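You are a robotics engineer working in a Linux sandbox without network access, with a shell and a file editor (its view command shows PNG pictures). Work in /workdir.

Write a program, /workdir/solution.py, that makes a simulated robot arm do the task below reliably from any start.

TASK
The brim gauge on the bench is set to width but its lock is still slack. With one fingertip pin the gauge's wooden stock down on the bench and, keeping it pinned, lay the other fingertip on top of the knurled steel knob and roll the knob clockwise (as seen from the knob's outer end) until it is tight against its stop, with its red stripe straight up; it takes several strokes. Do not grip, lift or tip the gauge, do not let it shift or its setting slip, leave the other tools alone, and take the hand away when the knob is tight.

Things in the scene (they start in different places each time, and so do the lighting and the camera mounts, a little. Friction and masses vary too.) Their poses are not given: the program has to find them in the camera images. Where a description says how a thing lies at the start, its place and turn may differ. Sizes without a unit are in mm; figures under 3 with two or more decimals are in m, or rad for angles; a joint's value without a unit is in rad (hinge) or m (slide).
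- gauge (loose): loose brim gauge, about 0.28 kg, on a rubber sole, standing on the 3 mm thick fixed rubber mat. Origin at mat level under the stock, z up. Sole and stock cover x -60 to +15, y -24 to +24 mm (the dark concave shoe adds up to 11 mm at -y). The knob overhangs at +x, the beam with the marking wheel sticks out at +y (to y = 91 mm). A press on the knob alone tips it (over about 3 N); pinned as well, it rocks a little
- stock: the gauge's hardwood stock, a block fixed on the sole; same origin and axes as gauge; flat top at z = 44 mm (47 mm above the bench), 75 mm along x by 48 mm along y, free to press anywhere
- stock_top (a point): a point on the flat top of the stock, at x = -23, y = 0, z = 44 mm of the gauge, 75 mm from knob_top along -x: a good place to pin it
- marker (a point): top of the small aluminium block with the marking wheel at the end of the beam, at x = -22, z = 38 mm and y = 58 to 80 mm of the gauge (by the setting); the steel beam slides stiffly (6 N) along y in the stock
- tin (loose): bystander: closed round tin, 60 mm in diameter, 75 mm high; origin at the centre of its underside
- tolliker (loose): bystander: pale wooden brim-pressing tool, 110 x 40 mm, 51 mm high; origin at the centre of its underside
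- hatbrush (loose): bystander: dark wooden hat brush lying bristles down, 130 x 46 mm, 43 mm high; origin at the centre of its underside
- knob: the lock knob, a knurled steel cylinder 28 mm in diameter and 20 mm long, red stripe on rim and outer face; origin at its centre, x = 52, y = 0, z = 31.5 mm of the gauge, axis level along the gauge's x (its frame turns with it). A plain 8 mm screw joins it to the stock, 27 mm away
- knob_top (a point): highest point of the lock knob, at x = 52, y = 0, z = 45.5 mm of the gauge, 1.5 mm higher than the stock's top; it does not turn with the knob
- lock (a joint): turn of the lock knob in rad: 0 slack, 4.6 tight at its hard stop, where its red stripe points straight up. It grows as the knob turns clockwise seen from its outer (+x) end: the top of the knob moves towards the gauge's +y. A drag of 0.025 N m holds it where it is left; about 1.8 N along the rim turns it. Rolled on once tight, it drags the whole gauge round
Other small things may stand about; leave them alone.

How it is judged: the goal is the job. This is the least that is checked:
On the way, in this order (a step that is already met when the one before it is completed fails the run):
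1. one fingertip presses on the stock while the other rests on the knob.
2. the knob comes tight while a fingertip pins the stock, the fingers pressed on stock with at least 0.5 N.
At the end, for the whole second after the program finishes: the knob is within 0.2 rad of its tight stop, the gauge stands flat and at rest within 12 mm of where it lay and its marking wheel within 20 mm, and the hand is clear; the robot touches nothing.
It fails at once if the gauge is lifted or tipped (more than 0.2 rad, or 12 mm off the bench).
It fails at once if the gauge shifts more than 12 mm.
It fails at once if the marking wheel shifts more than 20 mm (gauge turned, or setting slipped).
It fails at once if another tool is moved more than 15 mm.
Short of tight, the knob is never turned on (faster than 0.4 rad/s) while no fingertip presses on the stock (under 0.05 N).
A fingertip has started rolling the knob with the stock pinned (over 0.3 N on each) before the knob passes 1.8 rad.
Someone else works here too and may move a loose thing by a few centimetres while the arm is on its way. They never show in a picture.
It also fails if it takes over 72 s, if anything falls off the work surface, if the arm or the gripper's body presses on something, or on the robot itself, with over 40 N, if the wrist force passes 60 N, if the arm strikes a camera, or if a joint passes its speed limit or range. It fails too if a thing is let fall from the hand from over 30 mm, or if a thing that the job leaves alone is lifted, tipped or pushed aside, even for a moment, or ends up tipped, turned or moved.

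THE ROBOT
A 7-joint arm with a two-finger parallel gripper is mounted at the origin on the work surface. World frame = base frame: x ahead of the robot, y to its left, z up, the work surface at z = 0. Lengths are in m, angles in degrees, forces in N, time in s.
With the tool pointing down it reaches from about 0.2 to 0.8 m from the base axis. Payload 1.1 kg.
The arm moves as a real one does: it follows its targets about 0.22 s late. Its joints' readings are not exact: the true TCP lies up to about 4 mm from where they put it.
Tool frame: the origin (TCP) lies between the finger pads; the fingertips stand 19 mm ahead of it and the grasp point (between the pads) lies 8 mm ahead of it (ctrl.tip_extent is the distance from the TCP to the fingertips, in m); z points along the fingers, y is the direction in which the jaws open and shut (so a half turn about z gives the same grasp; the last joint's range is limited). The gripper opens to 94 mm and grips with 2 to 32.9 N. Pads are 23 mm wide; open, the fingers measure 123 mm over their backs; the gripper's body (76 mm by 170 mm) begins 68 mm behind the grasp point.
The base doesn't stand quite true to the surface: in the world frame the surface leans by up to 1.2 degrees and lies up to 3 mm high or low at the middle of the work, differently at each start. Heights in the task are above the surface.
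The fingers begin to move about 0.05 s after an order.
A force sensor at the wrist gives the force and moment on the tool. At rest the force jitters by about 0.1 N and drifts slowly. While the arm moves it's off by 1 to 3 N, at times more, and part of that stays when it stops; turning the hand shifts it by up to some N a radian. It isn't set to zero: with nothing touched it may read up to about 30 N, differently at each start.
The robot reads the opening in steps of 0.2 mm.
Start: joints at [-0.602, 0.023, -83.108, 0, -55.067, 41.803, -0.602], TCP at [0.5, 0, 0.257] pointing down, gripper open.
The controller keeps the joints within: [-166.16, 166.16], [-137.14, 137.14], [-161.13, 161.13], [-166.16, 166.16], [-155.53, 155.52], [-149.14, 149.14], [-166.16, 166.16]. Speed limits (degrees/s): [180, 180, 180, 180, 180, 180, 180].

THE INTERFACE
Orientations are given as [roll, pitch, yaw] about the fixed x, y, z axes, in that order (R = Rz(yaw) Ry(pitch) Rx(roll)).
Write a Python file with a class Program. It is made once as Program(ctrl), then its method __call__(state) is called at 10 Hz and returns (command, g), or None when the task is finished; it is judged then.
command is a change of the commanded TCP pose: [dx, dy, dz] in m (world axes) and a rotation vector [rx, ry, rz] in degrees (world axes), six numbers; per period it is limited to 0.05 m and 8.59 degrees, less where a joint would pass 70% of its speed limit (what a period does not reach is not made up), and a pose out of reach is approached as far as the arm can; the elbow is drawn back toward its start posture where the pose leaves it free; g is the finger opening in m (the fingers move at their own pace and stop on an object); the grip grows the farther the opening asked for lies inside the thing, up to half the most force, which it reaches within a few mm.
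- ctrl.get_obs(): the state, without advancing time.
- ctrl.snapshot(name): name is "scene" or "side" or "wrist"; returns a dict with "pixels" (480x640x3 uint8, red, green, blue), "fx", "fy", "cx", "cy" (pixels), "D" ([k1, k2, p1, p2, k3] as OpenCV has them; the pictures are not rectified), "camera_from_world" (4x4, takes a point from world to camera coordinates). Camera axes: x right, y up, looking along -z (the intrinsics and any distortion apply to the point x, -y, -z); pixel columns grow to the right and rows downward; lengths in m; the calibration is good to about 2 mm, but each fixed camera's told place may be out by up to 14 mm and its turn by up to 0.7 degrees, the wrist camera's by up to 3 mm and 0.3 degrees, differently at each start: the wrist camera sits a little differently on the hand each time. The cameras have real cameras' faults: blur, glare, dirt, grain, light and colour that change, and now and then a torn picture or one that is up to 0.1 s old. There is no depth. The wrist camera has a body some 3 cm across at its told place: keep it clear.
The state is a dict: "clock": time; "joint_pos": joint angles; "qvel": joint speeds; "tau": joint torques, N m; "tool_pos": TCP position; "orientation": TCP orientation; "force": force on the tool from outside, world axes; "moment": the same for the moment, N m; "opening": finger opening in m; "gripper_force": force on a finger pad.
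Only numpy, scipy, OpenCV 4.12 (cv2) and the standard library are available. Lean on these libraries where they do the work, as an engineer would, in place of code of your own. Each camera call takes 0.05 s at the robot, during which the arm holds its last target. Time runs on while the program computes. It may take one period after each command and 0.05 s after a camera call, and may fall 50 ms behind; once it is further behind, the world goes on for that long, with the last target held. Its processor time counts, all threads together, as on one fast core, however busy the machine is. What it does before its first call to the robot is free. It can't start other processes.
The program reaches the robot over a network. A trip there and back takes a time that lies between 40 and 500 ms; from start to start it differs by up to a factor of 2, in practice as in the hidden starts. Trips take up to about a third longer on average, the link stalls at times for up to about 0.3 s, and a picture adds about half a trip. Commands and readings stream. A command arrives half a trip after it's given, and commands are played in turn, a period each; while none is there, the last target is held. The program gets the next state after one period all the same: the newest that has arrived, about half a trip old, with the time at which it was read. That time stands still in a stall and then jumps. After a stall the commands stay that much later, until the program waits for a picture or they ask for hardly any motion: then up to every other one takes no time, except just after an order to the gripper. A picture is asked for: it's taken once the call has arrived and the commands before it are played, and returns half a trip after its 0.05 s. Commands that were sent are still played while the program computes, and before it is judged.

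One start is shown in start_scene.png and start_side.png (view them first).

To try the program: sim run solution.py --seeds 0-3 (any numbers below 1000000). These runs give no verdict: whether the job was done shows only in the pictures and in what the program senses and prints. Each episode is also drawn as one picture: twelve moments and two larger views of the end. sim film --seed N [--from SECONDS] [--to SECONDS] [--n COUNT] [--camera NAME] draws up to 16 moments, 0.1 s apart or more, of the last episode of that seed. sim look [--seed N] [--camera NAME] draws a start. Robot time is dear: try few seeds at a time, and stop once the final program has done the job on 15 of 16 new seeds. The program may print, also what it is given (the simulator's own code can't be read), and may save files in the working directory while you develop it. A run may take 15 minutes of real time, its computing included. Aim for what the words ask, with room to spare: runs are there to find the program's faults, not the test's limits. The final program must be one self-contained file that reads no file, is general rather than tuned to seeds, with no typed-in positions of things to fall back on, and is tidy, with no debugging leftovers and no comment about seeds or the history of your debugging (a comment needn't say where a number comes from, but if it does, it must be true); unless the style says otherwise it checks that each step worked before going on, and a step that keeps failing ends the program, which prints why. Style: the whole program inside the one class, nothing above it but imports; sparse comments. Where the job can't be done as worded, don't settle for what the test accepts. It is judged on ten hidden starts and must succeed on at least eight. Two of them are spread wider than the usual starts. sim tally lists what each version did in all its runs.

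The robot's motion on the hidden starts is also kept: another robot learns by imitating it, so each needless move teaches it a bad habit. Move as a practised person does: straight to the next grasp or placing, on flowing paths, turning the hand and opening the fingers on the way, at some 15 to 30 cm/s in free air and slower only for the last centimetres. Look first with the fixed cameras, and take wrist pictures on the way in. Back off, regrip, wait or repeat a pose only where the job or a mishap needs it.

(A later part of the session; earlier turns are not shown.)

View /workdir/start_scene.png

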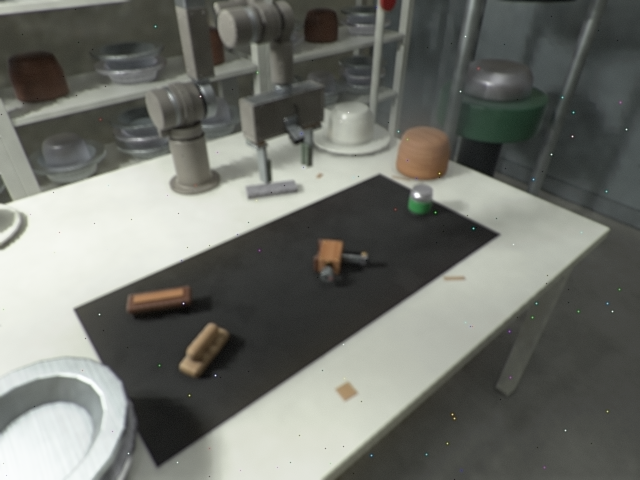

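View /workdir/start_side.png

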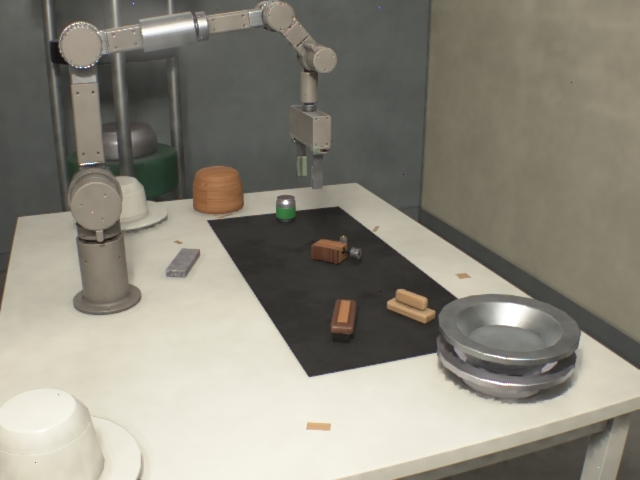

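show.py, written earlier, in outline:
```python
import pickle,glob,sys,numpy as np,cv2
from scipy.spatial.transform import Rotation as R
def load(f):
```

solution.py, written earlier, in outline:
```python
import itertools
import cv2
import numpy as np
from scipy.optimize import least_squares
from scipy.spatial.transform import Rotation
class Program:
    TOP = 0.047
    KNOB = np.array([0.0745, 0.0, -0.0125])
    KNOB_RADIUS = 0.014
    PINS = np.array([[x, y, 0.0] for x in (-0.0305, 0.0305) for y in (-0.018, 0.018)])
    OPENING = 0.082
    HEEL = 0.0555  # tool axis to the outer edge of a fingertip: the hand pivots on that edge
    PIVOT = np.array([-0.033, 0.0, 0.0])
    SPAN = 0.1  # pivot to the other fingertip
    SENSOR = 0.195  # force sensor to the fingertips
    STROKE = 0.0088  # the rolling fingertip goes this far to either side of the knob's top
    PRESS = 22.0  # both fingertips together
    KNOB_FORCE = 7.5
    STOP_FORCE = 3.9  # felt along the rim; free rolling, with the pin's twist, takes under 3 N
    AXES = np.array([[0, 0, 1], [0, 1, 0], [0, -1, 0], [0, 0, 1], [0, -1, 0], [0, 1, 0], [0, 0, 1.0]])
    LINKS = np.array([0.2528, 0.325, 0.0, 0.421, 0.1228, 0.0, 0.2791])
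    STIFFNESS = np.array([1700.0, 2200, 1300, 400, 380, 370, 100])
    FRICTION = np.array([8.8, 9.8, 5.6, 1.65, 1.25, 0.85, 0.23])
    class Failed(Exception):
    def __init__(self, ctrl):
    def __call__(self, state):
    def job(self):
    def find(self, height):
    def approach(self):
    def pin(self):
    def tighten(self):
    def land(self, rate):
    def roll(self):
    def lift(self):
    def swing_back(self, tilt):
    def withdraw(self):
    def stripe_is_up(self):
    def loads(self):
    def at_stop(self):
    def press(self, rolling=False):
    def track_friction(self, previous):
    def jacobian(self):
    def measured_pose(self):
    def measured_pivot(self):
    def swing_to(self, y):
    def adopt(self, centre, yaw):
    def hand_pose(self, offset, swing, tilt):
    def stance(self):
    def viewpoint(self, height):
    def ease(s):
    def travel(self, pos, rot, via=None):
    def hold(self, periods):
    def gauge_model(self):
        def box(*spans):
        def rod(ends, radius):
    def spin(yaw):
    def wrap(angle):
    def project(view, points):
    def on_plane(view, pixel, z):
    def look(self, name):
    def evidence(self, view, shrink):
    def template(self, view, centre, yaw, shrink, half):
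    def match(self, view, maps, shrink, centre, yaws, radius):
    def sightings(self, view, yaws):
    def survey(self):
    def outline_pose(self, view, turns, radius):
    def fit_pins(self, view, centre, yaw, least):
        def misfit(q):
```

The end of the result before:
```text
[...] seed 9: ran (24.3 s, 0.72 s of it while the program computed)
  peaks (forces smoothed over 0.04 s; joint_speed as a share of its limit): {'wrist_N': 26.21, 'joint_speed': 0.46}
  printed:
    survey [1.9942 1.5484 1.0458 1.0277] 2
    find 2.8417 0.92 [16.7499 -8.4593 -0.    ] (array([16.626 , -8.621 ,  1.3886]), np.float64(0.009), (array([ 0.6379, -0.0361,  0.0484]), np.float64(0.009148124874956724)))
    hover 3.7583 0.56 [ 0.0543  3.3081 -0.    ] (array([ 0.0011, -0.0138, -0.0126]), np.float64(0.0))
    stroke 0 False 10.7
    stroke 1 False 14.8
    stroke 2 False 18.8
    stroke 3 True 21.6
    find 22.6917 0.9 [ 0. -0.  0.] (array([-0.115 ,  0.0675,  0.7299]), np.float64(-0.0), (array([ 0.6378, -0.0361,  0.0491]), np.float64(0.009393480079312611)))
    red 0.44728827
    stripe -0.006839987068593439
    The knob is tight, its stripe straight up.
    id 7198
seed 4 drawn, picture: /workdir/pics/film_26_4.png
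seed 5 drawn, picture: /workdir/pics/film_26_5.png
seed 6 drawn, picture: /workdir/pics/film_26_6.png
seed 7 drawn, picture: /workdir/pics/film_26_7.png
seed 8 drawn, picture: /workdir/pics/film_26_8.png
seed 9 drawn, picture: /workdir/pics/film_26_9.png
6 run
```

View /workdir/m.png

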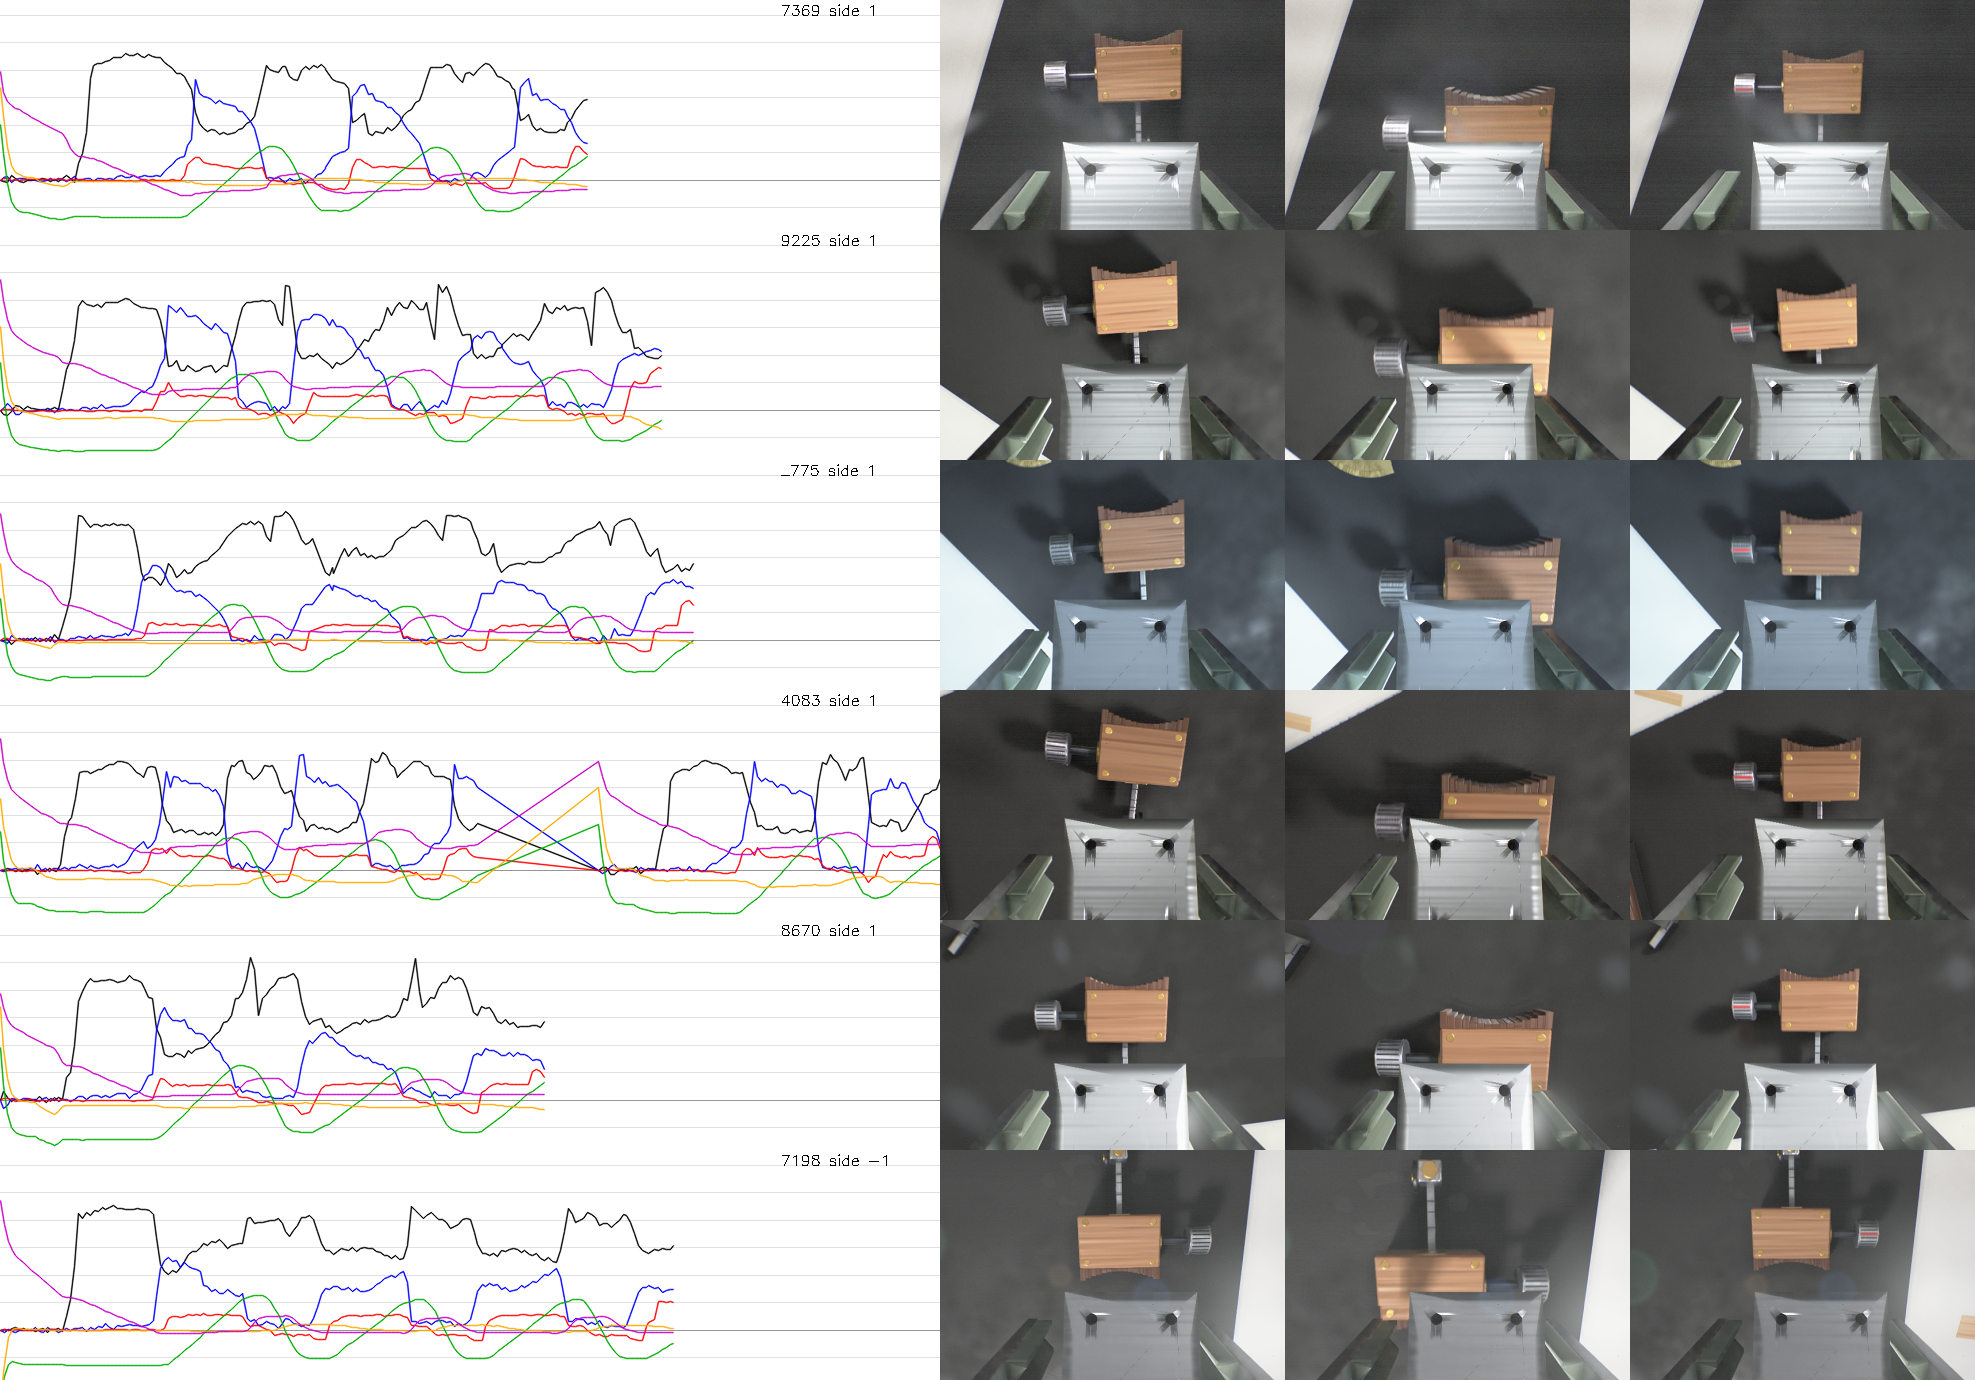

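```bash
cd /workdir; python3 show.py t 4083 | sed -n '30,125p'| cut -c1-140; python3 show.py t 7369 | sed -n '38,72p'; cat > prof.py <<'E'
from show import *
import solution
out=[]
for f in sorted(glob.glob('data/r_*'))[-int(sys.argv[1]):]:
    rows,pics=load(f)
    im=np.full((260,480,3),255,np.uint8)
    rr=[r for r in rows if r['tag'] in('roll','land','lift') and r['knob']>2]
    if not rr: continue
    h=np.array([r['k'][2]+0.045*r['knob']-2*(r['tip'][2]+.02*r['pin'])*0 for r in rr]);h-=np.median(h)
    for y in range(-12,13,4): cv2.line(im,(240+y*18,0),(240+y*18,260),(220,)*3)
    for r,z in zip(rr,h):
        cv2.circle(im,(int(240+r['k'][1]*18),int(70-z*60)),2,(255,0,0),-1);cv2.circle(im,(int(240+r['k'][1]*18),int(230-r['rim']*15)),2,(0,0,255),-1)
    w=[p[1]['pixels'] for p in pics if p[0]=='wrist'][0].astype(float).mean(2)
    top=235+np.argmax(np.abs(np.diff(cv2.GaussianBlur(w[235:285,250:290].mean(1),(1,3),0).ravel())))
    cv2.putText(im,f"{f[-8:-4]} side {rows[0]['side']} plate {top}",(5,15),0,.5,(0,0,0));out.append(im)
while len(out)%3: out.append(out[0]*0)
cv2.imwrite('m.png',np.vstack([np.hstack(out[i:i+3]) for i in range(0,len(out),3)]))
E
python3 prof.py 9
```

View /workdir/m.png

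```text
land   6.67 pin 19.1 knob  0.6 rim -0.1 [ 2.6 -1.4] cmd [ 0.9 -0.2  0.8] 2.1 -8.8 tip [ 0.8 -1.7  1.8] k [-11.0   5.7] [-0.3 -3.8 -9.0]
land   6.78 pin 19.1 knob  0.9 rim -0.2 [ 2.2 -0.8] cmd [ 1.0 -0.2  0.8] 1.8 -8.8 tip [ 0.9 -1.7  1.9] k [-11.0   5.4] [-0.3 -3.4 -9.0]
land   6.88 pin 19.8 knob  0.4 rim -0.2 [ 2.2 -0.6] cmd [ 1.0 -0.3  0.8] 1.5 -8.8 tip [ 0.9 -1.7  1.9] k [-11.0   5.1] [-0.3 -3.1 -9.0]
land   6.98 pin 19.7 knob  0.8 rim -0.3 [ 1.7 -0.2] cmd [ 1.1 -0.3  0.8] 1.2 -8.8 tip [ 0.9 -1.7  1.9] k [-11.0   4.7] [-0.3 -2.8 -9.0]
land   7.08 pin 19.6 knob  1.3 rim -0.4 [1.4 0.2] cmd [ 1.1 -0.3  0.7] 0.9 -8.8 tip [ 1.0 -1.7  1.9] k [-11.1   4.4] [-0.3 -2.5 -9.0]
land   7.18 pin 19.5 knob  1.9 rim -0.7 [1.1 0.7] cmd [ 1.2 -0.3  0.7] 0.6 -8.8 tip [ 1.0 -1.7  1.9] k [-11.1   4.1] [-0.3 -2.2 -9.1]
roll   7.28 pin 18.7 knob  3.2 rim -0.4 [0.5 0.6] cmd [ 1.2 -0.3  0.7] 1.4 -7.8 tip [ 1.0 -1.7  1.9] k [-11.1   3.9] [-0.3 -1.9 -9.1]
roll   7.38 pin 17.8 knob  4.1 rim -0.5 [0.2 0.9] cmd [ 1.2 -0.3  0.7] 1.1 -6.9 tip [ 1.0 -1.7  1.9] k [-11.1   3.5] [-0.3 -1.5 -9.1]
roll   7.48 pin 17.4 knob  4.7 rim -0.5 [0.4 0.8] cmd [ 1.2 -0.3  0.7] 0.8 -5.9 tip [ 1.0 -1.7  2.0] k [-11.1   3.3] [-0.3 -1.3 -9.1]
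roll   7.58 pin 16.7 knob  5.2 rim  0.0 [1.2 0.5] cmd [ 1.2 -0.3  0.7] 0.9 -4.9 tip [ 1.0 -1.7  2.0] k [-11.0   3.2] [-0.2 -1.2 -9.0]
roll   7.68 pin 18.7 knob  3.9 rim  1.2 [3.9 2.0] cmd [ 1.4 -0.2  0.7] 0.9 -4.0 tip [ 1.0 -1.8  1.9] k [-10.5   3.2] [-0.2 -1.2 -8.4]
roll   7.78 pin 18.8 knob  4.4 rim  3.6 [1.6 0.0] cmd [ 1.4 -0.1  0.7] 1.0 -3.0 tip [ 1.0 -1.8  2.0] k [-9.7  3.1] [-0.2 -1.1 -7.7]
roll   7.88 pin 18.7 knob  5.6 rim  3.9 [-0.3 -1.1] cmd [ 1.4 -0.0  0.8] 0.9 -2.0 tip [ 1.1 -1.9  2.0] k [-8.9  3.1] [-0.1 -1.1 -6.7]
roll   7.98 pin 15.8 knob  8.4 rim  3.7 [-1.1 -0.8] cmd [1.4 0.1 0.8] 0.9 -1.1 tip [ 1.1 -2.1  2.0] k [-8.0  3.1] [-0.1 -1.0 -5.8]
roll   8.08 pin 11.6 knob 12.2 rim  3.9 [-1.1 -1.3] cmd [1.3 0.2 0.8] 1.1 -0.1 tip [ 1.2 -2.2  2.0] k [-7.2  3.2] [-0.2 -1.1 -4.8]
roll   8.18 pin  9.0 knob 17.9 rim  3.1 [-0.4 -0.6] cmd [1.3 0.3 0.9] 1.2 0.9 tip [ 1.5 -2.5  2.3] k [-6.4  3.6] [-0.3 -1.2 -3.8]
roll   8.28 pin  8.2 knob 15.0 rim  3.8 [-0.5 -1.1] cmd [1.2 0.5 0.9] 1.1 1.8 tip [ 1.9 -2.7  2.7] k [-5.8  4.0] [-0.4 -1.3 -3.0]
roll   8.38 pin  6.9 knob 17.0 rim  3.4 [ 0.5 -0.3] cmd [1.2 0.6 1.0] 1.2 2.8 tip [ 1.9 -2.8  2.7] k [-4.9  4.1] [-0.5 -1.3 -2.0]
roll   8.48 pin  7.2 knob 16.9 rim  2.6 [0.9 0.0] cmd [1.1 0.8 1.0] 1.3 3.8 tip [ 1.9 -2.9  2.7] k [-3.8  4.2] [-0.5 -1.5 -0.9]
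roll   8.57 pin  7.3 knob 16.0 rim  2.4 [ 2.3 -0.2] cmd [1.1 0.9 1.0] 1.4 4.7 tip [ 1.9 -2.9  2.7] k [-2.9  4.3] [-0.6 -1.6 -0.0]
roll   8.68 pin  6.8 knob 16.2 rim  2.5 [ 0.7 -1.4] cmd [1.1 1.1 1.0] 1.4 5.7 tip [ 2.0 -2.9  2.6] k [-1.8  4.3] [-0.6 -1.6  1.1]
roll   8.78 pin  7.2 knob 15.8 rim  2.7 [ 1.3 -1.7] cmd [1.0 1.2 1.0] 1.5 6.7 tip [ 2.0 -2.9  2.6] k [-0.8  4.3] [-0.7 -1.6  2.0]
roll   8.88 pin  7.1 knob 15.7 rim  2.5 [ 0.7 -1.8] cmd [0.9 1.3 1.1] 1.5 7.6 tip [ 2.1 -2.9  2.6] k [0.3 4.4] [-0.7 -1.7  3.1]
roll   8.98 pin  6.5 knob 15.8 rim  2.4 [ 0.4 -2.1] cmd [0.9 1.4 1.1] 1.6 8.6 tip [ 2.1 -2.9  2.5] k [1.4 4.4] [-0.7 -1.8  4.1]
roll   9.08 pin  6.5 knob 15.7 rim  2.4 [ 0.5 -2.2] cmd [0.8 1.5 1.1] 1.7 9.6 tip [ 2.2 -2.8  2.5] k [2.4 4.4] [-0.8 -1.9  5.1]
roll   9.18 pin  6.9 knob 14.9 rim  2.5 [ 0.8 -2.6] cmd [0.7 1.6 1.1] 1.7 10.5 tip [ 2.2 -2.8  2.4] k [3.5 4.4] [-0.8 -1.9  6.1]
lift   9.28 pin  6.4 knob 15.1 rim  2.6 [ 0.9 -2.8] cmd [0.7 1.6 1.0] 2.1 10.5 tip [ 2.2 -2.8  2.4] k [4.4 4.5] [-0.8 -2.0  7.0]
lift   9.38 pin  6.8 knob 14.2 rim  2.5 [ 1.3 -2.7] cmd [0.6 1.7 1.0] 3.2 10.5 tip [ 2.2 -2.7  2.3] k [5.5 4.5] [-0.8 -2.1  8.0]
lift   9.48 pin  6.2 knob 14.6 rim  2.3 [ 1.1 -2.7] cmd [0.5 1.8 1.0] 4.3 10.5 tip [ 2.3 -2.7  2.3] k [6.6 4.5] [-0.9 -2.1  9.0]
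lift   9.58 pin  6.9 knob 13.5 rim  2.1 [-0.3 -2.9] cmd [0.4 1.8 1.0] 4.7 10.5 tip [ 2.3 -2.7  2.2] k [7.4 4.5] [-0.9 -2.2  9.8]
back   9.68 pin  8.2 knob 11.5 rim  2.0 [-2.1 -3.5] cmd [0.3 1.9 1.0] 4.7 10.2 tip [ 2.3 -2.6  2.1] k [8.1 4.7] [-1.0 -2.4 10.4]
back   9.78 pin 16.6 knob  2.9 rim  1.6 [-0.5 -3.2] cmd [0.2 1.9 0.9] 4.7 9.2 tip [ 2.2 -2.7  1.9] k [8.2 5.1] [-1.1 -3.1 10.5]
back   9.88 pin 19.0 knob  0.6 rim  0.2 [ 0.1 -2.1] cmd [0.1 1.9 0.9] 4.7 7.6 tip [ 2.1 -2.6  1.9] k [8.3 6.0] [-1.1 -4.0 10.6]
back   9.98 pin 18.7 knob  0.7 rim  0.4 [ 0.4 -2.3] cmd [0.0 1.9 0.8] 4.7 5.6 tip [ 2.1 -2.6  1.8] k [8.1 6.5] [-1.0 -4.5 10.4]
back  10.08 pin 19.8 knob  1.2 rim  0.3 [ 0.7 -1.9] cmd [-0.0  2.0  0.8] 4.7 3.4 tip [ 2.0 -2.6  1.8] k [7.9 6.7] [-1.0 -4.7 10.2]
back  10.18 pin 20.0 knob  0.1 rim  0.1 [ 2.7 -3.5] cmd [-0.0  2.0  0.8] 4.7 1.0 tip [ 1.9 -2.5  1.8] k [7.2 6.8] [-1.0 -4.8  9.4]
back  10.28 pin 17.7 knob  1.4 rim -0.2 [ 2.2 -4.6] cmd [0.0 1.9 0.8] 4.5 -1.3 tip [ 1.6 -2.4  1.8] k [6.0 6.8] [-1.0 -4.8  8.2]
back  10.38 pin 17.4 knob  0.6 rim -0.1 [ 2.6 -4.8] cmd [0.0 1.8 0.7] 4.0 -3.3 tip [ 1.4 -2.1  1.8] k [4.5 6.9] [-1.0 -4.9  6.4]
back  10.48 pin 16.4 knob  0.4 rim -0.2 [ 2.4 -4.8] cmd [0.1 1.7 0.6] 3.3 -4.9 tip [ 1.2 -1.7  1.9] k [2.7 7.0] [-1.0 -5.0  4.3]
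back  10.57 pin 17.1 knob  0.6 rim -0.2 [ 0.6 -4.3] cmd [0.1 1.5 0.6] 2.5 -5.9 tip [ 1.3 -1.5  1.8] k [0.8 7.0] [-0.9 -5.0  2.2]
back  10.68 pin 17.9 knob  0.4 rim -0.5 [ 1.5 -2.8] cmd [0.1 1.4 0.5] 1.8 -6.2 tip [ 1.2 -1.3  1.8] k [-1.5  6.8] [-0.9 -4.8 -0.2]
back  10.78 pin 18.9 knob -0.0 rim -0.2 [ 2.8 -2.3] cmd [0.2 1.3 0.5] 1.4 -6.2 tip [ 0.9 -1.1  1.8] k [-3.4  6.5] [-0.7 -4.5 -2.2]
back  10.88 pin 18.9 knob  1.1 rim -0.6 [ 2.9 -1.1] cmd [0.3 1.2 0.4] 1.2 -6.2 tip [ 0.6 -1.0  1.8] k [-5.3  5.9] [-0.5 -4.0 -4.1]
land  10.97 pin 19.1 knob  1.7 rim -1.3 [ 3.0 -1.1] cmd [0.4 1.1 0.4] 1.1 -6.2 tip [ 0.6 -1.0  1.9] k [-6.2  5.3] [-0.5 -3.3 -5.1]
roll  11.08 pin 17.6 knob  3.7 rim -2.2 [ 2.3 -1.1] cmd [0.5 0.9 0.4] 1.8 -5.4 tip [ 0.6 -0.9  1.9] k [-6.8  4.6] [-0.5 -2.6 -5.7]
roll  11.18 pin 15.2 knob  6.1 rim -2.0 [ 1.5 -1.1] cmd [0.6 0.8 0.4] 1.4 -4.6 tip [ 0.6 -0.8  2.0] k [-7.0  4.1] [-0.4 -2.1 -6.0]
roll  11.28 pin 14.0 knob  7.5 rim -2.0 [ 1.2 -0.7] cmd [0.7 0.6 0.4] 1.2 -3.8 tip [ 0.6 -0.8  2.0] k [-7.2  3.8] [-0.4 -1.7 -6.1]
roll  11.38 pin 14.0 knob  7.4 rim -1.8 [ 1.6 -0.9] cmd [0.7 0.5 0.4] 1.4 -3.0 tip [ 0.6 -0.8  2.0] k [-7.2  3.8] [-0.4 -1.7 -6.1]
roll  11.48 pin 14.4 knob  7.9 rim -0.0 [2.2 1.5] cmd [0.8 0.5 0.4] 1.4 -2.2 tip [ 0.6 -0.9  2.0] k [-6.9  3.7] [-0.4 -1.7 -5.8]
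roll  11.58 pin 11.8 knob 14.6 rim  2.6 [2.3 0.8] cmd [0.9 0.5 0.4] 1.7 -1.4 tip [ 0.6 -0.9  2.0] k [-6.4  3.7] [-0.3 -1.7 -5.3]
roll  11.68 pin  9.7 knob 20.7 rim  4.1 [0.9 0.7] cmd [1.0 0.6 0.6] 1.7 -0.6 tip [ 0.9 -1.2  2.3] k [-6.1  4.1] [-0.4 -1.7 -4.7]
roll  11.78 pin  9.0 knob 21.1 rim  3.6 [1.4 1.4] cmd [1.0 0.7 0.7] 1.7 0.2 tip [ 1.0 -1.7  2.3] k [-5.7  4.1] [-0.4 -1.7 -3.9]
roll  11.88 pin  7.0 knob 17.0 rim  3.8 [ 0.4 -0.5] cmd [1.0 0.8 0.7] 1.8 0.9 tip [ 1.1 -2.0  2.4] k [-5.1  4.2] [-0.4 -1.8 -3.0]
roll  11.98 pin  8.0 knob 16.6 rim  3.2 [-0.2 -0.1] cmd [1.0 0.9 0.8] 1.9 1.7 tip [ 1.1 -2.0  2.4] k [-4.3  4.3] [-0.4 -1.9 -2.2]
roll  12.08 pin  8.2 knob 15.9 rim  2.7 [ 0.0 -0.1] cmd [1.0 1.0 0.8] 1.9 2.5 tip [ 1.1 -2.0  2.4] k [-3.4  4.4] [-0.4 -1.9 -1.4]
roll  12.18 pin  7.5 knob 16.9 rim  2.5 [-0.4 -0.4] cmd [1.0 1.0 0.8] 2.0 3.3 tip [ 1.2 -2.1  2.4] k [-2.7  4.5] [-0.4 -2.0 -0.6]
roll  12.28 pin  7.8 knob 15.8 rim  2.4 [ 0.2 -0.6] cmd [1.0 1.1 0.8] 2.0 4.1 tip [ 1.2 -2.1  2.3] k [-1.9  4.5] [-0.4 -2.1  0.2]
roll  12.38 pin  7.4 knob 16.2 rim  2.4 [ 0.1 -0.9] cmd [1.0 1.2 0.9] 2.1 4.9 tip [ 1.2 -2.1  2.3] k [-1.1  4.5] [-0.4 -2.2  1.0]
roll  12.48 pin  7.6 knob 15.2 rim  2.5 [ 0.6 -1.0] cmd [1.0 1.3 0.9] 2.1 5.7 tip [ 1.2 -2.2  2.2] k [-0.3  4.6] [-0.5 -2.3  1.8]
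roll  12.58 pin  7.3 knob 15.4 rim  2.4 [ 0.5 -1.0] cmd [1.0 1.3 0.9] 2.2 6.5 tip [ 1.2 -2.2  2.2] k [0.5 4.6] [-0.5 -2.3  2.6]
roll  12.68 pin  6.8 knob 15.5 rim  2.4 [ 0.5 -1.1] cmd [1.0 1.4 0.9] 2.3 7.3 tip [ 1.2 -2.2  2.2] k [1.3 4.6] [-0.5 -2.4  3.4]
roll  12.78 pin  7.2 knob 15.1 rim  2.6 [ 0.8 -1.3] cmd [1.0 1.5 0.9] 2.3 8.1 tip [ 1.2 -2.2  2.1] k [2.1 4.7] [-0.5 -2.5  4.2]
roll  12.88 pin  7.5 knob 14.4 rim  2.5 [ 1.1 -1.2] cmd [1.0 1.5 0.9] 2.3 8.9 tip [ 1.2 -2.3  2.1] k [2.9 4.7] [-0.5 -2.5  5.0]
roll  12.98 pin  7.8 knob 13.9 rim  2.4 [ 1.3 -1.1] cmd [1.1 1.6 0.9] 2.4 9.7 tip [ 1.2 -2.3  2.0] k [3.7 4.7] [-0.6 -2.6  5.7]
lift  13.08 pin  8.6 knob 13.0 rim  2.7 [ 1.7 -1.6] cmd [1.1 1.7 0.9] 2.8 9.7 tip [ 1.2 -2.3  2.0] k [4.5 4.8] [-0.6 -2.7  6.5]
lift  13.18 pin  8.7 knob 12.4 rim  2.7 [ 1.8 -1.5] cmd [1.1 1.8 0.9] 3.9 9.7 tip [ 1.2 -2.3  2.0] k [5.2 4.8] [-0.6 -2.7  7.3]
lift  13.28 pin 10.4 knob 10.7 rim  2.7 [ 2.3 -1.5] cmd [1.2 1.8 0.9] 4.9 9.7 tip [ 1.2 -2.3  2.0] k [6.0 4.8] [-0.6 -2.8  8.1]
lift  13.38 pin 12.0 knob  8.9 rim  2.5 [ 0.9 -1.6] cmd [1.2 1.9 0.8] 5.4 9.7 tip [ 1.2 -2.4  1.9] k [6.7 4.9] [-0.7 -2.9  8.7]
back  13.48 pin 15.8 knob  4.9 rim  2.6 [-2.3 -2.9] cmd [1.1 2.0 0.8] 5.4 9.3 tip [ 1.3 -2.3  1.9] k [7.3 5.0] [-0.8 -3.0  9.3]
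back  13.58 pin 20.4 knob  0.7 rim  0.7 [-2.2 -2.2] cmd [1.1 2.0 0.8] 5.4 8.4 tip [ 1.3 -2.3  1.8] k [7.8 5.5] [-0.9 -3.6  9.7]
back  13.68 pin 19.6 knob  1.2 rim  0.4 [-2.3 -1.8] cmd [1.0 2.0 0.8] 5.4 6.9 tip [ 1.3 -2.3  1.8] k [7.8 6.4] [-0.9 -4.4  9.7]
back  13.78 pin 19.8 knob  1.1 rim  0.3 [-2.1 -1.7] cmd [0.9 2.0 0.8] 5.4 5.0 tip [ 1.3 -2.2  1.8] k [7.6 6.9] [-0.9 -4.9  9.5]
back  13.88 pin 21.4 knob  0.8 rim  0.1 [-1.5 -1.3] cmd [0.9 2.0 0.8] 5.4 2.7 tip [ 1.2 -2.3  1.8] k [7.4 7.1] [-0.8 -5.1  9.3]
back  13.98 pin 20.8 knob  0.6 rim  0.0 [ 0.1 -2.7] cmd [0.9 2.0 0.8] 5.4 0.5 tip [ 1.2 -2.2  1.8] k [6.6 7.1] [-0.8 -5.2  8.5]
back  14.08 pin 19.3 knob  0.7 rim -0.4 [ 0.5 -3.9] cmd [0.9 1.9 0.7] 5.2 -1.8 tip [ 1.0 -2.1  1.8] k [5.5 7.2] [-0.9 -5.2  7.3]
back  14.18 pin 18.7 knob  0.1 rim -0.4 [ 1.2 -4.2] cmd [0.9 1.8 0.7] 4.7 -3.7 tip [ 0.9 -1.8  1.8] k [4.0 7.3] [-0.9 -5.3  5.6]
back  14.28 pin 16.9 knob  0.1 rim -0.0 [ 0.6 -5.2] cmd [1.0 1.6 0.6] 4.1 -5.2 tip [ 0.8 -1.5  1.8] k [2.3 7.4] [-0.9 -5.4  3.6]
back  14.38 pin 17.6 knob  0.8 rim -0.3 [-1.3 -4.5] cmd [1.0 1.5 0.6] 3.3 -6.1 tip [ 0.9 -1.3  1.8] k [0.2 7.4] [-0.8 -5.4  1.5]
back  14.48 pin 18.3 knob  0.9 rim -0.4 [-0.6 -3.2] cmd [1.0 1.3 0.5] 2.6 -6.5 tip [ 0.8 -1.2  1.8] k [-1.9  7.3] [-0.8 -5.3 -0.7]
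back  14.58 pin 18.9 knob  1.0 rim -0.3 [ 1.2 -2.0] cmd [1.0 1.2 0.5] 2.2 -6.5 tip [ 0.7 -1.0  1.8] k [-3.9  7.0] [-0.6 -5.0 -2.8]
back  14.68 pin 19.8 knob  0.9 rim -0.6 [ 1.2 -0.9] cmd [1.1 1.1 0.5] 2.0 -6.5 tip [ 0.5 -1.0  1.8] k [-5.6  6.5] [-0.5 -4.5 -4.5]
land  14.78 pin 19.8 knob  1.1 rim -0.5 [ 0.9 -1.2] cmd [1.2 1.0 0.5] 1.9 -6.5 tip [ 0.5 -0.9  1.8] k [-6.6  5.8] [-0.4 -3.8 -5.6]
land  14.88 pin 19.7 knob  1.8 rim -1.1 [ 0.9 -1.0] cmd [1.2 0.9 0.4] 1.8 -6.5 tip [ 0.5 -0.9  1.9] k [-7.2  5.1] [-0.4 -3.2 -6.1]
land  14.98 pin 19.0 knob  2.8 rim -1.7 [ 0.8 -1.1] cmd [1.3 0.7 0.4] 1.6 -6.5 tip [ 0.5 -0.9  1.9] k [-7.4  4.6] [-0.4 -2.7 -6.3]
roll  15.08 pin 18.8 knob  2.9 rim -1.6 [ 0.7 -1.1] cmd [1.4 0.6 0.4] 1.9 -5.7 tip [ 0.5 -0.8  1.9] k [-7.5  4.3] [-0.4 -2.3 -6.4]
roll  15.18 pin 17.6 knob  4.2 rim -1.7 [ 0.4 -0.8] cmd [1.4 0.5 0.4] 1.8 -4.9 tip [ 0.5 -0.8  1.9] k [-7.6  4.1] [-0.3 -2.1 -6.5]
roll  15.26 pin 17.0 knob  4.9 rim -1.7 [ 0.1 -0.5] cmd [1.5 0.3 0.4] 1.7 -4.1 tip [ 0.5 -0.8  1.9] k [-7.6  4.0] [-0.3 -2.0 -6.5]
roll  15.38 pin 17.0 knob  4.8 rim -1.5 [ 0.2 -0.8] cmd [1.5 0.2 0.4] 1.7 -3.2 tip [ 0.5 -0.8  1.9] k [-7.6  3.9] [-0.3 -1.9 -6.5]
roll  15.48 pin 17.0 knob  5.8 rim  0.1 [0.9 1.7] cmd [1.6 0.2 0.4] 1.7 -2.4 tip [ 0.5 -0.9  1.9] k [-7.3  3.9] [-0.3 -1.9 -6.1]
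roll  15.58 pin 16.6 knob  6.8 rim  2.5 [-0.9  0.3] cmd [1.6 0.2 0.5] 1.8 -1.6 tip [ 0.6 -0.9  1.9] k [-6.7  3.9] [-0.3 -1.9 -5.6]
roll  15.68 pin 16.5 knob  8.0 rim  2.9 [-1.9  0.0] cmd [1.6 0.2 0.5] 1.7 -0.8 tip [ 0.6 -0.9  1.9] k [-6.0  3.8] [-0.2 -1.8 -4.9]
roll  15.78 pin 11.6 knob 19.2 rim  3.0 [-2.5  1.0] cmd [1.5 0.3 0.6] 2.0 -0.0 tip [ 0.9 -1.2  2.2] k [-5.5  4.1] [-0.2 -1.9 -4.2]
roll  15.88 pin  9.3 knob 16.7 rim  3.7 [-2.2 -0.0] cmd [1.5 0.3 0.7] 2.0 0.8 tip [ 1.0 -1.6  2.3] k [-5.1  4.2] [-0.3 -1.9 -3.4]
roll  15.98 pin  8.3 knob 16.7 rim  4.0 [-2.1 -0.8] cmd [1.4 0.4 0.7] 2.0 1.6 tip [ 1.1 -2.0  2.3] k [-4.6  4.3] [-0.3 -1.9 -2.5]
lift  16.08 pin  7.5 knob 16.9 rim  3.9 [ 0.7 -0.1] cmd [1.5 0.6 0.8] 2.4 1.6 tip [ 1.1 -2.1  2.3] k [-3.9  4.3] [-0.3 -1.9 -1.7]
lift  16.18 pin  7.2 knob 16.6 rim  2.9 [-0.2 -0.5] cmd [1.5 0.7 0.8] 3.5 1.6 tip [ 1.1 -2.2  2.3] k [-3.0  4.4] [-0.4 -2.0 -0.8]
land   7.62 pin 22.3 knob  0.8 rim  0.1 [0.2 1.1] cmd [ 0.6  0.5 -2.4] 0.6 -8.8 tip [ 0.3 -0.3 -2.1] k [-9.6 -0.2] [-0.1 -1.9 -9.1]
land   7.72 pin 22.8 knob  0.6 rim -0.0 [0.3 1.1] cmd [ 0.6  0.5 -2.4] 0.3 -8.8 tip [ 0.3 -0.3 -2.1] k [-9.6 -0.5] [-0.1 -1.5 -9.1]
land   7.82 pin 22.4 knob  0.6 rim  0.0 [0.3 1.1] cmd [ 0.6  0.6 -2.4] -0.0 -8.8 tip [ 0.3 -0.3 -2.1] k [-9.6 -0.8] [-0.1 -1.2 -9.1]
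land   7.91 pin 22.3 knob  0.8 rim -0.0 [0.2 1.0] cmd [ 0.6  0.6 -2.4] -0.3 -8.8 tip [ 0.3 -0.3 -2.0] k [-9.6 -1.0] [-0.1 -1.0 -9.1]
land   8.02 pin 22.3 knob  0.6 rim -0.1 [0.2 1.1] cmd [ 0.7  0.6 -2.4] -0.6 -8.8 tip [ 0.3 -0.3 -2.0] k [-9.6 -1.4] [-0.1 -0.6 -9.1]
land   8.12 pin 21.5 knob  1.6 rim -0.0 [-0.1  1.0] cmd [ 0.7  0.6 -2.4] -0.9 -8.8 tip [ 0.4 -0.3 -2.0] k [-9.6 -1.6] [-0.1 -0.3 -9.1]
land   8.21 pin 20.7 knob  2.3 rim -0.0 [-0.3  1.0] cmd [ 0.7  0.7 -2.3] -1.2 -8.8 tip [ 0.4 -0.3 -2.0] k [-9.6 -1.9] [-0.1 -0.1 -9.1]
roll   8.32 pin 20.3 knob  2.8 rim  0.0 [-0.3  1.0] cmd [ 0.7  0.7 -2.3] -0.4 -7.9 tip [ 0.4 -0.3 -2.0] k [-9.6 -2.2] [-0.1  0.2 -9.1]
roll   8.42 pin 19.3 knob  3.7 rim -0.0 [-0.5  1.1] cmd [ 0.7  0.7 -2.3] -0.7 -7.0 tip [ 0.4 -0.3 -1.9] k [-9.6 -2.5] [-0.1  0.5 -9.1]
roll   8.52 pin 19.3 knob  4.1 rim -0.0 [-0.5  1.3] cmd [ 0.6  0.8 -2.3] -1.0 -6.1 tip [ 0.4 -0.3 -1.9] k [-9.6 -2.7] [-0.1  0.8 -9.1]
roll   8.62 pin 18.9 knob  4.3 rim  0.8 [0.3 1.9] cmd [ 0.7  0.8 -2.3] -0.9 -5.2 tip [ 0.4 -0.3 -1.9] k [-9.5 -2.7] [-0.1  0.8 -8.9]
roll   8.72 pin 17.7 knob  6.3 rim  2.9 [1.5 3.9] cmd [ 0.7  1.0 -2.2] -0.8 -4.3 tip [ 0.4 -0.4 -1.9] k [-9.1 -2.7] [-0.0  0.8 -8.5]
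roll   8.82 pin 16.5 knob  7.4 rim  3.6 [-1.2 -0.8] cmd [ 0.7  1.1 -2.2] -0.7 -3.4 tip [ 0.5 -0.4 -1.9] k [-8.1 -2.8] [-0.1  0.8 -7.4]
roll   8.92 pin 12.3 knob 18.3 rim  4.0 [-2.7 -1.6] cmd [ 0.6  1.2 -2.1] -0.6 -2.5 tip [ 0.8 -0.6 -1.7] k [-7.3 -2.5] [-0.1  0.8 -6.6]
roll   9.01 pin 10.2 knob 15.6 rim  4.0 [-1.8 -1.4] cmd [ 0.5  1.3 -2.0] -0.7 -1.7 tip [ 0.9 -0.7 -1.6] k [-6.8 -2.4] [-0.1  0.8 -5.8]
roll   9.12 pin  9.4 knob 15.2 rim  3.2 [-2.5 -1.4] cmd [ 0.4  1.4 -2.0] -0.6 -0.8 tip [ 1.0 -0.8 -1.5] k [-5.7 -2.3] [-0.1  0.7 -4.8]
roll   9.22 pin  8.9 knob 15.1 rim  2.9 [-2.0 -1.9] cmd [ 0.3  1.4 -2.0] -0.5 0.1 tip [ 1.0 -0.8 -1.6] k [-4.8 -2.2] [-0.2  0.6 -3.8]
roll   9.32 pin  9.3 knob 14.6 rim  2.7 [-1.5 -2.3] cmd [ 0.2  1.5 -1.9] -0.5 1.0 tip [ 1.0 -0.8 -1.6] k [-3.8 -2.2] [-0.2  0.6 -2.9]
roll   9.42 pin  9.1 knob 13.9 rim  2.8 [-1.3 -2.3] cmd [ 0.2  1.5 -1.9] -0.4 1.9 tip [ 1.0 -0.8 -1.6] k [-2.9 -2.1] [-0.2  0.5 -2.0]
roll   9.52 pin  8.2 knob 14.5 rim  2.6 [-1.4 -2.1] cmd [ 0.1  1.6 -1.9] -0.4 2.8 tip [ 1.0 -0.9 -1.6] k [-2.0 -2.1] [-0.2  0.4 -1.1]
roll   9.62 pin  8.7 knob 14.0 rim  2.4 [-0.9 -2.0] cmd [ 0.0  1.7 -1.9] -0.3 3.7 tip [ 1.0 -0.9 -1.7] k [-1.1 -2.0] [-0.3  0.3 -0.2]
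roll   9.72 pin  8.4 knob 13.7 rim  2.4 [-0.8 -2.0] cmd [-0.0  1.7 -1.9] -0.3 4.6 tip [ 0.9 -0.9 -1.7] k [-0.2 -2.0] [-0.3  0.3  0.7]
roll   9.82 pin  8.5 knob 13.6 rim  2.3 [-0.6 -1.8] cmd [-0.1  1.8 -1.9] -0.3 5.5 tip [ 1.0 -1.0 -1.8] k [ 0.7 -2.0] [-0.4  0.2  1.6]
roll   9.92 pin  8.7 knob 13.3 rim  2.1 [-0.4 -1.4] cmd [-0.1  1.9 -1.9] -0.2 6.4 tip [ 1.0 -1.0 -1.8] k [ 1.6 -2.0] [-0.4  0.2  2.5]
roll  10.02 pin  9.1 knob 12.5 rim  2.1 [ 0.1 -1.6] cmd [-0.2  1.9 -1.9] -0.2 7.3 tip [ 1.0 -1.0 -1.8] k [ 2.5 -1.9] [-0.4  0.1  3.4]
roll  10.12 pin  9.3 knob 12.4 rim  2.2 [ 0.2 -1.6] cmd [-0.2  2.0 -1.9] -0.2 8.2 tip [ 1.0 -1.0 -1.8] k [ 3.5 -1.9] [-0.5  0.1  4.3]
roll  10.22 pin 10.3 knob 11.5 rim  2.3 [ 0.2 -2.4] cmd [-0.2  2.1 -1.9] -0.2 9.1 tip [ 1.0 -1.0 -1.9] k [ 4.4 -1.9] [-0.5  0.0  5.3]
lift  10.32 pin 10.7 knob 10.6 rim  2.2 [ 0.7 -2.6] cmd [-0.3  2.1 -1.9] 0.3 9.1 tip [ 1.0 -1.0 -1.9] k [ 5.3 -1.8] [-0.5 -0.0  6.2]
lift  10.42 pin 11.6 knob  9.3 rim  2.1 [ 0.9 -2.6] cmd [-0.3  2.2 -1.9] 1.3 9.1 tip [ 1.0 -1.0 -1.9] k [ 6.3 -1.8] [-0.5 -0.1  7.1]
lift  10.52 pin 14.4 knob  6.6 rim  2.1 [ 1.9 -2.2] cmd [-0.3  2.2 -1.9] 2.4 9.1 tip [ 1.0 -1.0 -1.9] k [ 7.1 -1.8] [-0.5 -0.1  7.9]
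lift  10.62 pin 17.5 knob  3.5 rim  2.4 [ 0.9 -2.6] cmd [-0.3  2.3 -2.0] 2.8 9.1 tip [ 1.0 -1.0 -2.0] k [ 7.7 -1.6] [-0.6 -0.3  8.4]
back  10.72 pin 20.9 knob  0.2 rim  0.4 [-0.4 -3.7] cmd [-0.4  2.3 -2.0] 2.8 8.7 tip [ 1.0 -0.9 -2.0] k [ 8.5 -1.3] [-0.7 -0.7  9.1]
back  10.81 pin 20.0 knob  0.4 rim -0.1 [-0.4 -3.1] cmd [-0.4  2.2 -2.0] 2.8 7.7 tip [ 1.0 -0.9 -2.0] k [ 8.7 -0.5] [-0.7 -1.4  9.3]
back  10.92 pin 19.7 knob  0.4 rim -0.1 [ 0.4 -2.9] cmd [-0.5  2.2 -2.0] 2.8 6.1 tip [ 1.0 -0.8 -2.1] k [8.7 0.3] [-0.7 -2.3  9.2]
back  11.02 pin 19.5 knob  0.5 rim -0.3 [ 0.6 -2.5] cmd [-0.5  2.2 -2.1] 2.8 4.1 tip [ 1.0 -0.8 -2.1] k [8.4 0.7] [-0.7 -2.7  9.0]
```

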